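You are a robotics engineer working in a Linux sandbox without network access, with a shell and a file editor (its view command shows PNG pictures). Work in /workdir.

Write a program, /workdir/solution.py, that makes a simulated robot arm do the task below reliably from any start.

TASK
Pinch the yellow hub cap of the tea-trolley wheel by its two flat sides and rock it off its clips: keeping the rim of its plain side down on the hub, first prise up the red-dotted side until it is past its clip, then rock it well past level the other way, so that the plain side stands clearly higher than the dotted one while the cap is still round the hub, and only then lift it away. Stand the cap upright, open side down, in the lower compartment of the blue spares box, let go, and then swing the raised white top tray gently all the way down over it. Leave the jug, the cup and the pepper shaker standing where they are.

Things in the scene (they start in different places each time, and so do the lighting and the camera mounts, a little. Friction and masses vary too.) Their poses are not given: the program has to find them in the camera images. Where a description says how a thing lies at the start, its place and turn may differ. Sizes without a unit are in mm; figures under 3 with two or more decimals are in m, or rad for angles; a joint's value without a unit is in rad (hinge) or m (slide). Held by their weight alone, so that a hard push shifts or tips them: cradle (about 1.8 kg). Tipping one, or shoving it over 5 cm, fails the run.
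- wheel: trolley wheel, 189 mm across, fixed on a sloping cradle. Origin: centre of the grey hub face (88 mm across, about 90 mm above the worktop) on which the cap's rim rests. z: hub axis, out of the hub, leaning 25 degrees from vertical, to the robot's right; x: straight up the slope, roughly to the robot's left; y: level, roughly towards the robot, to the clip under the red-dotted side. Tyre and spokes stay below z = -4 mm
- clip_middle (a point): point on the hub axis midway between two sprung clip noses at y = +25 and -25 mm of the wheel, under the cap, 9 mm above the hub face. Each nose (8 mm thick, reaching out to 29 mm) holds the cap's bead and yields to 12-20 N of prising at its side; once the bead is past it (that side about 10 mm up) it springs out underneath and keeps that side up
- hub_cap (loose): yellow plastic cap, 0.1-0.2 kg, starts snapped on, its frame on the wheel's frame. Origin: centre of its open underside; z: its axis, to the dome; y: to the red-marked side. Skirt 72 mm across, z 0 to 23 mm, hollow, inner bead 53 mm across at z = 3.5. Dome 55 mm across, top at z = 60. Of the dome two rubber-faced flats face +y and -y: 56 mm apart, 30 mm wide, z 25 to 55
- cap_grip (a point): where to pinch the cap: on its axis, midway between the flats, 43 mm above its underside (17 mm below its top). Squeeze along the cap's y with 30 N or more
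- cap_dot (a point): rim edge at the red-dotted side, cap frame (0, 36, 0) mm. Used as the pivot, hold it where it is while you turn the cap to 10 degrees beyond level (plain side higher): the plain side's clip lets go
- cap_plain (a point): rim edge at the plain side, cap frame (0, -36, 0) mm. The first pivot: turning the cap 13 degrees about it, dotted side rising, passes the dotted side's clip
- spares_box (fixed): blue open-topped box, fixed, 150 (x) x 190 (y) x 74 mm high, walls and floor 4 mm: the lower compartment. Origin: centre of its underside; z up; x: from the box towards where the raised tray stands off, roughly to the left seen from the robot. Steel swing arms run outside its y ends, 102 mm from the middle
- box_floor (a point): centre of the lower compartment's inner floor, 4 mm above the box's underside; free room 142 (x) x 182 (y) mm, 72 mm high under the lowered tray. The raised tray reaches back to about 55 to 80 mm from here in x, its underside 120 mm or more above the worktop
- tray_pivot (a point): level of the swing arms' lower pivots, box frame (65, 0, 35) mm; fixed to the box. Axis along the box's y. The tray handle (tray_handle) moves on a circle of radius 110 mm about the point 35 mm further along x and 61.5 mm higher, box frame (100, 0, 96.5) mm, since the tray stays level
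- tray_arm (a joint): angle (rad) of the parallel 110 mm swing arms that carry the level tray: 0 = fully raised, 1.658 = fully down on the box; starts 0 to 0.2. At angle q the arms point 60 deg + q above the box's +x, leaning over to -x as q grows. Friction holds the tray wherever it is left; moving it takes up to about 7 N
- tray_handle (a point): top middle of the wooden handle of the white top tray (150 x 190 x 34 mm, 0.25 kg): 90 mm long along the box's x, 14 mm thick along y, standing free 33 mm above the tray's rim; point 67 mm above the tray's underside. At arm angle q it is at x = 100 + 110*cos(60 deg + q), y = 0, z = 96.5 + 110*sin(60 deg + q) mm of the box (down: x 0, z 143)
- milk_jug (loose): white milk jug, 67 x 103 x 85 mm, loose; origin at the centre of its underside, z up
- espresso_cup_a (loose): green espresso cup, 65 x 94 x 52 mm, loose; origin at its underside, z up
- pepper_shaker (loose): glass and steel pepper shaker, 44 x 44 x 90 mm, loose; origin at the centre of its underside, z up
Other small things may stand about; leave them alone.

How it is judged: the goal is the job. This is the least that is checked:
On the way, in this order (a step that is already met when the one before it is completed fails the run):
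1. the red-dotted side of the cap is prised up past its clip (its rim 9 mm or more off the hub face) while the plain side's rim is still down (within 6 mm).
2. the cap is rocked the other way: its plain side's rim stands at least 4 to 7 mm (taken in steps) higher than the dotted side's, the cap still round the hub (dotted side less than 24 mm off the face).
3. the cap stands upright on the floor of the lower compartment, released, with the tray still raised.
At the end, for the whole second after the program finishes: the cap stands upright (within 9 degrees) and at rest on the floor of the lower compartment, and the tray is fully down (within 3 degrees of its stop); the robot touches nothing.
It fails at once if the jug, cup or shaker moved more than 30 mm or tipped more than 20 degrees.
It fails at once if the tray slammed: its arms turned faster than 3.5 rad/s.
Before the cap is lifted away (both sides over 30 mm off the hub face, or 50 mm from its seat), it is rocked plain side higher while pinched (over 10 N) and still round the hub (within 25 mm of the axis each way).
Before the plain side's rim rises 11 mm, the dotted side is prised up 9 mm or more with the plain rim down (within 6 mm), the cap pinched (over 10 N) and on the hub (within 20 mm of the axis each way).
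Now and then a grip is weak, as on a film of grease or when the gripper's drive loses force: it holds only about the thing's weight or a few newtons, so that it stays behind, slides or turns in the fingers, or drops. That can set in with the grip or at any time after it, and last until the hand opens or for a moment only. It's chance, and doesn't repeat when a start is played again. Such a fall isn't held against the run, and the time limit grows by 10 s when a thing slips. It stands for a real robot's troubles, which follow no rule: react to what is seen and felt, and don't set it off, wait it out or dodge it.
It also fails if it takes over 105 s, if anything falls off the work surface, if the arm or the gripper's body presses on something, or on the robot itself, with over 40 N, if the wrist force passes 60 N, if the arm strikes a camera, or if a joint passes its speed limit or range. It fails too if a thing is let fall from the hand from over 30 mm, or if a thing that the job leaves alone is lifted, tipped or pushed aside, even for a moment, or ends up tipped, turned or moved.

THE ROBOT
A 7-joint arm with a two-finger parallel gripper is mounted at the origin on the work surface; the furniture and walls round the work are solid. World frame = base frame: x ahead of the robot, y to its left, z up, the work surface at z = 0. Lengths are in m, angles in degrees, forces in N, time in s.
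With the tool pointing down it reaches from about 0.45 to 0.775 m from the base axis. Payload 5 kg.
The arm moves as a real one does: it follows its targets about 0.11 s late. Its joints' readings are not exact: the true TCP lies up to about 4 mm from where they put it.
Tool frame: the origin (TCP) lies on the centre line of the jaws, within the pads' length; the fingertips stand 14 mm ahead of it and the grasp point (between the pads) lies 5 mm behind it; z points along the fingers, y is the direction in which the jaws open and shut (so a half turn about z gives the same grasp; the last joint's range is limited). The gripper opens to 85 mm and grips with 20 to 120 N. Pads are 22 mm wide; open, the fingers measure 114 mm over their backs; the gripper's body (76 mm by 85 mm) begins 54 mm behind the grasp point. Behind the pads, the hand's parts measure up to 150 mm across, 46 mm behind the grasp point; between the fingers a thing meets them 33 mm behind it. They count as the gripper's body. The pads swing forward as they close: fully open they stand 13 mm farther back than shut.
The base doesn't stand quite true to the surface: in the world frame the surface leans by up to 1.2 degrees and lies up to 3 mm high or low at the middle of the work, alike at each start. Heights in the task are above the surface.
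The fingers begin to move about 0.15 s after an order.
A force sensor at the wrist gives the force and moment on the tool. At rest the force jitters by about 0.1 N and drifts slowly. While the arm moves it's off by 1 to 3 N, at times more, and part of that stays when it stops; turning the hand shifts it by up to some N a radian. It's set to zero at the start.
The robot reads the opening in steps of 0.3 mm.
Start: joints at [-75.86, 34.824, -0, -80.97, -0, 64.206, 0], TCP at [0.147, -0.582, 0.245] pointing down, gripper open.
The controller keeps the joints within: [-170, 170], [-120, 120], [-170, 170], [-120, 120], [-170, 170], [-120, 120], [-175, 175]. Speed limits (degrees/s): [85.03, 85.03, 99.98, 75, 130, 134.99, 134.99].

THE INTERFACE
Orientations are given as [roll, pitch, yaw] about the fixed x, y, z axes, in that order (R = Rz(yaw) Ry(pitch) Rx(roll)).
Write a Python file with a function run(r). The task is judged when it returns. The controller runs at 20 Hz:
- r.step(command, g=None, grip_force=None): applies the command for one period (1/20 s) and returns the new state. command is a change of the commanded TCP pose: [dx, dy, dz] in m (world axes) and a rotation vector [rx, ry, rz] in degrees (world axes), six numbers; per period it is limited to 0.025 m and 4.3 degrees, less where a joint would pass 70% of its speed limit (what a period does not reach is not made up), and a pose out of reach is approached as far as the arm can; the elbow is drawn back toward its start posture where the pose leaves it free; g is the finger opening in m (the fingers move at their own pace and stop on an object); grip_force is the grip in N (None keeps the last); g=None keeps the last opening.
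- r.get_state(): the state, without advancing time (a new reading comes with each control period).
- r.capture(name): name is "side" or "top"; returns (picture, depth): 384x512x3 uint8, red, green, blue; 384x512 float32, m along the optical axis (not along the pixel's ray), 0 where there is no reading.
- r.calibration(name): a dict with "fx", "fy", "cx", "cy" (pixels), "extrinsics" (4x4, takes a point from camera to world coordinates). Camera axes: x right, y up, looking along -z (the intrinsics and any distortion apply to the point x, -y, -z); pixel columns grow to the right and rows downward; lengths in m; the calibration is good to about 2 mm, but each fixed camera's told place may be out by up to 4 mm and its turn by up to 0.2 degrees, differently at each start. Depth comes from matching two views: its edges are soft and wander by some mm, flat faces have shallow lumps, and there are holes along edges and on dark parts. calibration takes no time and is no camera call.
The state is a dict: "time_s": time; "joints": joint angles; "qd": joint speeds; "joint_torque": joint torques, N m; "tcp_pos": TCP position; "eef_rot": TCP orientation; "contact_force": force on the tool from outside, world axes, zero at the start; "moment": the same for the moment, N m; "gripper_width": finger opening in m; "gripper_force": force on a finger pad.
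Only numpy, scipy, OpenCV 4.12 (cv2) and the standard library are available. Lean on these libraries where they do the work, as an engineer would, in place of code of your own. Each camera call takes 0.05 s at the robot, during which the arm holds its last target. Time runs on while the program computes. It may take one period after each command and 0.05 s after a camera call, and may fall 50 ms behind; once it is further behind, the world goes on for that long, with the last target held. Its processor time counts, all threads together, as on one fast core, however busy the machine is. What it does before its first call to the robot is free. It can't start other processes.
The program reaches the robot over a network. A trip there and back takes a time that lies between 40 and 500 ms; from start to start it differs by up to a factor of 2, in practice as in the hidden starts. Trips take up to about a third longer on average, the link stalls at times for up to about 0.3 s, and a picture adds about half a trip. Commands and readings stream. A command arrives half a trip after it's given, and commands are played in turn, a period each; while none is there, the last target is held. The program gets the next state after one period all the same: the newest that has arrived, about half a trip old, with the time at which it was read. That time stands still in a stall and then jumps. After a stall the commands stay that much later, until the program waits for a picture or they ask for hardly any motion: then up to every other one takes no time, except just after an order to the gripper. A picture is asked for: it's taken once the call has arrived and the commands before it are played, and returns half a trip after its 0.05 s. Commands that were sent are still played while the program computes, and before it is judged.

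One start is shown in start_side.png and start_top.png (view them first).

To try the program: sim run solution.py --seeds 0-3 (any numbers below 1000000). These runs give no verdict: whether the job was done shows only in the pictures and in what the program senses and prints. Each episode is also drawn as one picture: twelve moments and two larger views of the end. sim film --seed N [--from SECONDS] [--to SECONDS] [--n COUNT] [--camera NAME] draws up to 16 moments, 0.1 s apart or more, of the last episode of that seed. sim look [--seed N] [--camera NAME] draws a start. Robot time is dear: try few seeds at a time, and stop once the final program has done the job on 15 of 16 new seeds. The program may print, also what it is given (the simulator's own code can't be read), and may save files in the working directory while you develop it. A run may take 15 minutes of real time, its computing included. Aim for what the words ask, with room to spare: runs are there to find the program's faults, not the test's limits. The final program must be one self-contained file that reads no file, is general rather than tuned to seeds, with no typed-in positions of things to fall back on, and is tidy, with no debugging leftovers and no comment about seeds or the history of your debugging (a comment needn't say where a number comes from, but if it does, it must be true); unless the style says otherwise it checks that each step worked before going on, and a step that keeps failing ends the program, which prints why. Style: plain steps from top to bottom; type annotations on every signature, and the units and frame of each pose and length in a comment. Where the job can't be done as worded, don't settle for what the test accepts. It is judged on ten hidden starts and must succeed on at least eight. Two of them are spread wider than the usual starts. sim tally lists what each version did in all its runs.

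View /workdir/start_side.png

View /workdir/start_top.png

```bash
cd /workdir; ls -la; sim --help; sim run --help; sim film --help; sim look --help; python3 -c "import matplotlib; print(matplotlib.__version__)"; nproc
```

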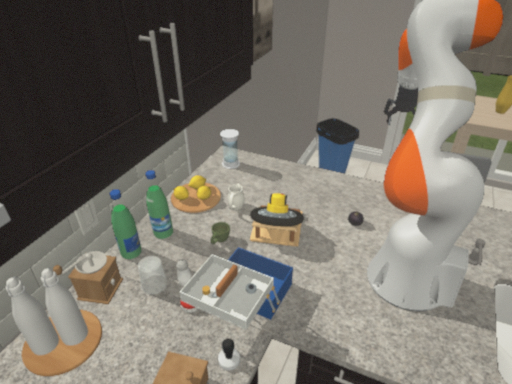

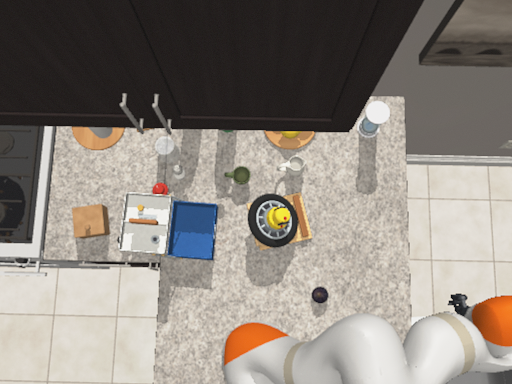

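```text
total 600
drwxr-xr-x  3 agent agent   4096 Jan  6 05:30 .
drwxr-xr-x 23 root  root    4096 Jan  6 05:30 ..
drwxr-xr-x  2 agent agent   4096 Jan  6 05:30 pics
-rw-r--r--  1 agent agent 309759 Jan  1  1970 start_side.png
-rw-r--r--  1 agent agent 288800 Jan  1  1970 start_top.png
usage: sim [-h] {run,look,film,tally} ...

positional arguments:
  {run,look,film,tally}

options:
  -h, --help            show this help message and exit
usage: sim run [-h] [--seeds SEEDS] [--film] program

positional arguments:
  program

options:
  -h, --help     show this help message and exit
  --seeds SEEDS
  --film
usage: sim film [-h] [--seed SEED] [--from START] [--to STOP] [--n N]
                [--camera CAMERA]

options:
  -h, --help       show this help message and exit
  --seed SEED
  --from START
  --to STOP
  --n N
  --camera CAMERA
usage: sim look [-h] [--seed SEED] [--camera CAMERA]

options:
  -h, --help       show this help message and exit
  --seed SEED
  --camera CAMERA
4
Traceback (most recent call last):
  File "<string>", line 1, in <module>
    import matplotlib; print(matplotlib.__version__)
    ^^^^^^^^^^^^^^^^^
ModuleNotFoundError: No module named 'matplotlib'
```

```bash
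cd /workdir; mkdir -p data; cat > probe.py <<'E'
import numpy as np, pickle, time, os
def run(r):
    d={'s':r.get_state()}
    for n in ('top','side'):
        d['cal_'+n]=r.calibration(n)
        d[n]=[]
        for i in range(3):
            d[n].append(r.capture(n))
    s=r.step([0]*6)
    print(s)
    print(d['cal_top'],d['cal_side'])
    k=len(os.listdir('data'))
    pickle.dump(d,open('data/p%d_%d.pkl'%(k,int(abs(d['cal_top']['extrinsics'][0][3])*1e6)),'wb'))
E
time sim run probe.py --seeds 0-5; ls data pics; sim tally
```

```text
seed 0: ran (3.83 s)
  peaks (forces smoothed over 0.04 s; joint_speed as a share of its limit): {'wrist_N': 0.03, 'joint_speed': 0.0}
  printed:
    {'time_s': 2.2833, 'joints': array([-7.58596006e+01,  3.48243387e+01,  1.09696027e-03, -8.09689943e+01,
            1.06766584e-03,  6.42039753e+01,  1.56822323e-03]), 'qd': array([ 0.04291025,  0.04057691,  0.02092111,  0.03229805, -0.00094989,
           -0.01617875,  0.0009169 ]), 'joint_torque': array([ 1.99878890e-01, -5.77579935e+01, -3.51973963e-01,  2.41508882e+01,
           -6.41754584e-01, -7.68683650e-03, -3.68724273e-03]), 'tcp_pos': array([ 0.14659609, -0.58182335,  0.24533028]), 'eef_rot': array([-1.79998412e+02, -2.69162817e-03, -7.58607329e+01]), 'contact_force': array([-0.0250929 , -0.07994552, -0.02785708]), 'moment': array([-0.00399566,  0.00391696, -0.0023117 ]), 'gripper_force': 0.0, 'gripper_width': 0.08552599999999999}
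    {'fx': 499.89629014314755, 'fy': 499.89629014314755, 'cx': 257.0827112701297, 'cy': 199.9290901018924, 'extrinsics': array([[ 3.96996349e-03,  9.84196578e-01, -1.77034840e-01,
             2.29383661e-01],
           [-9.99899375e-01,  1.49580736e-03, -1.41068024e-02,
            -9.56514807e-03],
           [-1.36190567e-02,  1.77073030e-01,  9.84103482e-01,
             1.74379549e+00],
           [ 0.00000000e+00,  0.00000000e+00,  0.00000000e+00,
             1.00000000e+00]])} {'fx': 394.45577349095475, 'fy': 394.45577349095475, 'cx': 259.9143492966803, 'cy': 196.9390801789592, 'extrinsics': array([[-0.92453101,  0.21841839, -0.31230726,  0.08370317],
           [-0.38089954, -0.5565996 ,  0.73831729,  0.9670802 ],
           [-0.01256802,  0.80155492,  0.59778906,  0.93540234],
           [ 0.        ,  0.        ,  0.        ,  1.        ]])}
seed 1: ran (3.85 s)
  peaks (forces smoothed over 0.04 s; joint_speed as a share of its limit): {'wrist_N': 0.03, 'joint_speed': 0.0}
  printed:
    {'time_s': 2.325, 'joints': array([-7.58567570e+01,  3.48213550e+01,  3.33645588e-04, -8.09726542e+01,
           -2.51105124e-03,  6.42063935e+01, -1.04881557e-03]), 'qd': array([ 0.01901464,  0.02435869, -0.03086351, -0.00228784, -0.02191875,
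           -0.0342439 , -0.00144823]), 'joint_torque': array([ 1.53598740e-01, -5.77593422e+01, -3.47103587e-01,  2.41577427e+01,
           -6.64634939e-01, -6.66076088e-02,  4.15724130e-02]), 'tcp_pos': array([ 0.14659353, -0.58178746,  0.24533852]), 'eef_rot': array([ 1.79997930e+02,  4.02691733e-04, -7.58543417e+01]), 'contact_force': array([ 0.01406328, -0.05026657, -0.01379803]), 'moment': array([0.00043337, 0.00234408, 0.00157214]), 'gripper_force': 0.0, 'gripper_width': 0.08552599999999999}
    {'fx': 499.89629014314755, 'fy': 499.89629014314755, 'cx': 257.0827112701297, 'cy': 199.9290901018924, 'extrinsics': array([[-0.01917344,  0.98736386, -0.15730537,  0.23161301],
           [-0.9997342 , -0.02094778, -0.00962928, -0.02096338],
           [-0.0128028 ,  0.15707893,  0.98750306,  1.74070388],
           [ 0.        ,  0.        ,  0.        ,  1.        ]])} {'fx': 394.45577349095475, 'fy': 394.45577349095475, 'cx': 259.9143492966803, 'cy': 196.9390801789592, 'extrinsics': array([[-0.93101523,  0.21894041, -0.29202011,  0.10138625],
           [-0.36492556, -0.57226437,  0.73439964,  0.97191702],
           [-0.00632294,  0.79030285,  0.6126838 ,  0.95832373],
           [ 0.        ,  0.        ,  0.        ,  1.        ]])}
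seed 2: ran (4.48 s)
  peaks (forces smoothed over 0.04 s; joint_speed as a share of its limit): {'wrist_N': 0.03, 'joint_speed': 0.0}
  printed:
    {'time_s': 2.875, 'joints': array([-7.58573960e+01,  3.48240067e+01,  3.00221774e-03, -8.09690376e+01,
            1.57584436e-03,  6.42045855e+01, -2.40726725e-03]), 'qd': array([-0.02293589, -0.00763403, -0.00036064, -0.01081632, -0.01566425,
           -0.00391976,  0.00726314]), 'joint_torque': array([ 1.46077591e-01, -5.77353375e+01, -3.06315512e-01,  2.40867600e+01,
           -6.46532390e-01, -6.34440790e-02,  2.76491409e-02]), 'tcp_pos': array([ 0.14663801, -0.58180998,  0.24533349]), 'eef_rot': array([-1.79996867e+02, -2.37032648e-03, -7.58532100e+01]), 'contact_force': array([ 0.00803335, -0.03914862, -0.02899453]), 'moment': array([ 0.00019208, -0.00554087,  0.00380653]), 'gripper_force': 0.0, 'gripper_width': 0.08552599999999999}
    {'fx': 499.89629014314755, 'fy': 499.89629014314755, 'cx': 257.0827112701297, 'cy': 199.9290901018924, 'extrinsics': array([[-0.02879798,  0.98453518, -0.17280379,  0.21631342],
           [-0.9993211 , -0.03233098, -0.01766487, -0.02795254],
           [-0.0229786 ,  0.17217776,  0.98479785,  1.76733622],
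           [ 0.        ,  0.        ,  0.        ,  1.        ]])} {'fx': 394.45577349095475, 'fy': 394.45577349095475, 'cx': 259.9143492966803, 'cy': 196.9390801789592, 'extrinsics': array([[-0.92269572,  0.22063436, -0.3161536 ,  0.10587563],
           [-0.38499814, -0.57034265,  0.72559334,  0.96571655],
           [-0.02022506,  0.79122041,  0.61119654,  0.95292762],
           [ 0.        ,  0.        ,  0.        ,  1.        ]])}
seed 3: ran (5.37 s)
  peaks (forces smoothed over 0.04 s; joint_speed as a share of its limit): {'wrist_N': 0.03, 'joint_speed': 0.0}
  printed:
    {'time_s': 3.675, 'joints': array([-7.58604864e+01,  3.48237557e+01, -6.01620721e-04, -8.09707663e+01,
           -8.37503264e-04,  6.42062992e+01, -2.39166340e-03]), 'qd': array([ 0.05276633,  0.03395002, -0.02866146,  0.00201318,  0.01026394,
            0.00379176,  0.00619843]), 'joint_torque': array([ 1.74847970e-01, -5.77530691e+01, -3.25772421e-01,  2.41076246e+01,
           -6.08093969e-01, -4.81745959e-02, -8.30417856e-03]), 'tcp_pos': array([ 0.14655675, -0.58180787,  0.24532525]), 'eef_rot': array([ 1.79998902e+02,  8.21261077e-04, -7.58582242e+01]), 'contact_force': array([ 0.01167924, -0.05222821, -0.05227292]), 'moment': array([-0.00369765, -0.00630218, -0.00226385]), 'gripper_force': 0.0, 'gripper_width': 0.08552599999999999}
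    {'fx': 499.89629014314755, 'fy': 499.89629014314755, 'cx': 257.0827112701297, 'cy': 199.9290901018924, 'extrinsics': array([[-0.0124935 ,  0.98655861, -0.16292951,  0.23176425],
           [-0.99971148, -0.01566698, -0.01820722, -0.02842858],
           [-0.0205151 ,  0.16265503,  0.9864697 ,  1.76256137],
           [ 0.        ,  0.        ,  0.        ,  1.        ]])} {'fx': 394.45577349095475, 'fy': 394.45577349095475, 'cx': 259.9143492966803, 'cy': 196.9390801789592, 'extrinsics': array([[-0.9051516 ,  0.2773248 , -0.32216694,  0.08345741],
           [-0.42448911, -0.54943474,  0.71967386,  0.96242374],
           [ 0.0225737 ,  0.7881703 ,  0.61504309,  0.94937525],
           [ 0.        ,  0.        ,  0.        ,  1.        ]])}
seed 4: ran (3.93 s)
  peaks (forces smoothed over 0.04 s; joint_speed as a share of its limit): {'wrist_N': 0.03, 'joint_speed': 0.0}
  printed:
    {'time_s': 2.3917, 'joints': array([-7.58570809e+01,  3.48232204e+01, -5.92229622e-04, -8.09694612e+01,
           -2.51794640e-03,  6.42057453e+01, -2.06330391e-03]), 'qd': array([ 0.00290445,  0.01093136,  0.00146613, -0.06007664,  0.00136902,
            0.00504019,  0.01405996]), 'joint_torque': array([ 1.79133423e-01, -5.78071144e+01, -3.00711301e-01,  2.41356343e+01,
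           -5.78058210e-01, -1.45715489e-02, -1.41075080e-02]), 'tcp_pos': array([ 0.1465876 , -0.58181484,  0.24533906]), 'eef_rot': array([ 1.79997395e+02, -1.57300280e-03, -7.58544081e+01]), 'contact_force': array([ 0.04897568,  0.03914316, -0.03031495]), 'moment': array([0.00106698, 0.00302624, 0.00269603]), 'gripper_force': 0.0, 'gripper_width': 0.08552599999999999}
    {'fx': 499.89629014314755, 'fy': 499.89629014314755, 'cx': 257.0827112701297, 'cy': 199.9290901018924, 'extrinsics': array([[-0.03124155,  0.98353266, -0.17800973,  0.23337557],
           [-0.99941673, -0.03319632, -0.0080127 , -0.02242604],
           [-0.01379002,  0.17765557,  0.9839961 ,  1.73814022],
           [ 0.        ,  0.        ,  0.        ,  1.        ]])} {'fx': 394.45577349095475, 'fy': 394.45577349095475, 'cx': 259.9143492966803, 'cy': 196.9390801789592, 'extrinsics': array([[-0.91173731,  0.26105519, -0.3171518 ,  0.0904996 ],
           [-0.41025123, -0.5397599 ,  0.73508719,  0.97386719],
           [ 0.0207125 ,  0.80031834,  0.59921745,  0.95893522],
           [ 0.        ,  0.        ,  0.        ,  1.        ]])}
seed 5: ran (4.28 s)
  peaks (forces smoothed over 0.04 s; joint_speed as a share of its limit): {'wrist_N': 0.03, 'joint_speed': 0.0}
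  printed:
    {'time_s': 2.6833, 'joints': array([-7.58608798e+01,  3.48239558e+01,  1.81590114e-04, -8.09666155e+01,
            2.47714959e-03,  6.42068282e+01,  1.56311290e-03]), 'qd': array([-0.0260252 , -0.02990091,  0.04284137, -0.0225952 , -0.01682392,
           -0.0651026 , -0.02290712]), 'joint_torque': array([ 1.74094634e-01, -5.77329273e+01, -3.61482246e-01,  2.41234269e+01,
           -5.74995498e-01, -4.38893950e-03, -3.15427905e-02]), 'tcp_pos': array([ 0.14658196, -0.58183272,  0.24534924]), 'eef_rot': array([-1.79997666e+02, -2.60041088e-03, -7.58633717e+01]), 'contact_force': array([-0.0183895 , -0.04617117, -0.06022   ]), 'moment': array([-0.00645498,  0.00102871, -0.00518542]), 'gripper_force': 0.0, 'gripper_width': 0.08552599999999999}
    {'fx': 499.89629014314755, 'fy': 499.89629014314755, 'cx': 257.0827112701297, 'cy': 199.9290901018924, 'extrinsics': array([[-0.01832602,  0.98307922, -0.18226193,  0.20736778],
           [-0.99970668, -0.02090353, -0.01223067, -0.02234569],
           [-0.01583364,  0.18198433,  0.98317394,  1.76774393],
           [ 0.        ,  0.        ,  0.        ,  1.        ]])} {'fx': 394.45577349095475, 'fy': 394.45577349095475, 'cx': 259.9143492966803, 'cy': 196.9390801789592, 'extrinsics': array([[-0.93020246,  0.21446292, -0.29787419,  0.11333765],
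           [-0.36664265, -0.5809872 ,  0.72665469,  0.96216172],
           [-0.0172206 ,  0.78514937,  0.61906698,  0.94285613],
           [ 0.        ,  0.        ,  0.        ,  1.        ]])}
seed 0 drawn, picture: /workdir/pics/film_6_0.png
seed 1 drawn, picture: /workdir/pics/film_6_1.png
seed 2 drawn, picture: /workdir/pics/film_6_2.png
seed 3 drawn, picture: /workdir/pics/film_6_3.png
seed 4 drawn, picture: /workdir/pics/film_6_4.png
seed 5 drawn, picture: /workdir/pics/film_6_5.png
6 run
data:
p0_231613.pkl
p1_229383.pkl
p2_216313.pkl
p3_231764.pkl
p4_233375.pkl
p5_207367.pkl

pics:
film_6_0.png
film_6_1.png
film_6_2.png
film_6_3.png
film_6_4.png
film_6_5.png
version 1, probe.py: 6 runs, on seeds 0-5; peak wrist force 0 N, highest fall 0 mm, largest shift of a thing to be left alone 0 mm
The program as it stands hasn't run.

real	0m39.092s
user	0m0.019s
sys	0m0.004s
```

View /workdir/pics/film_6_0.png

```bash
cd /workdir; cat > dev.py <<'E'
import numpy as np, pickle, glob, cv2
def load(): return [pickle.load(open(f,'rb')) for f in sorted(glob.glob('data/p*.pkl'))]
def cloud(dep,c):
    v,u=np.mgrid[:384,:512]
    P=np.stack([(u-c['cx'])/c['fx']*dep,-(v-c['cy'])/c['fy']*dep,-dep],-1)
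    E=np.array(c['extrinsics']); return P@E[:3,:3].T+E[:3,3]
E
cat > v1.py <<'E'
from dev import *
D=load()
for n,(a,b,c,d) in (('top',(140,300,90,350)),('side',(170,330,130,390))):
    rows=[x[n][0][0][a:b,c:d] for x in D]
    im=np.vstack([np.hstack(rows[i:i+2]) for i in (0,2,4)])
    cv2.imwrite(f'pics/{n}_all.png',cv2.resize(im,None,fx=3,fy=3,interpolation=cv2.INTER_CUBIC)[...,::-1])
E
python3 v1.py
```

View /workdir/pics/top_all.png

View /workdir/pics/side_all.png

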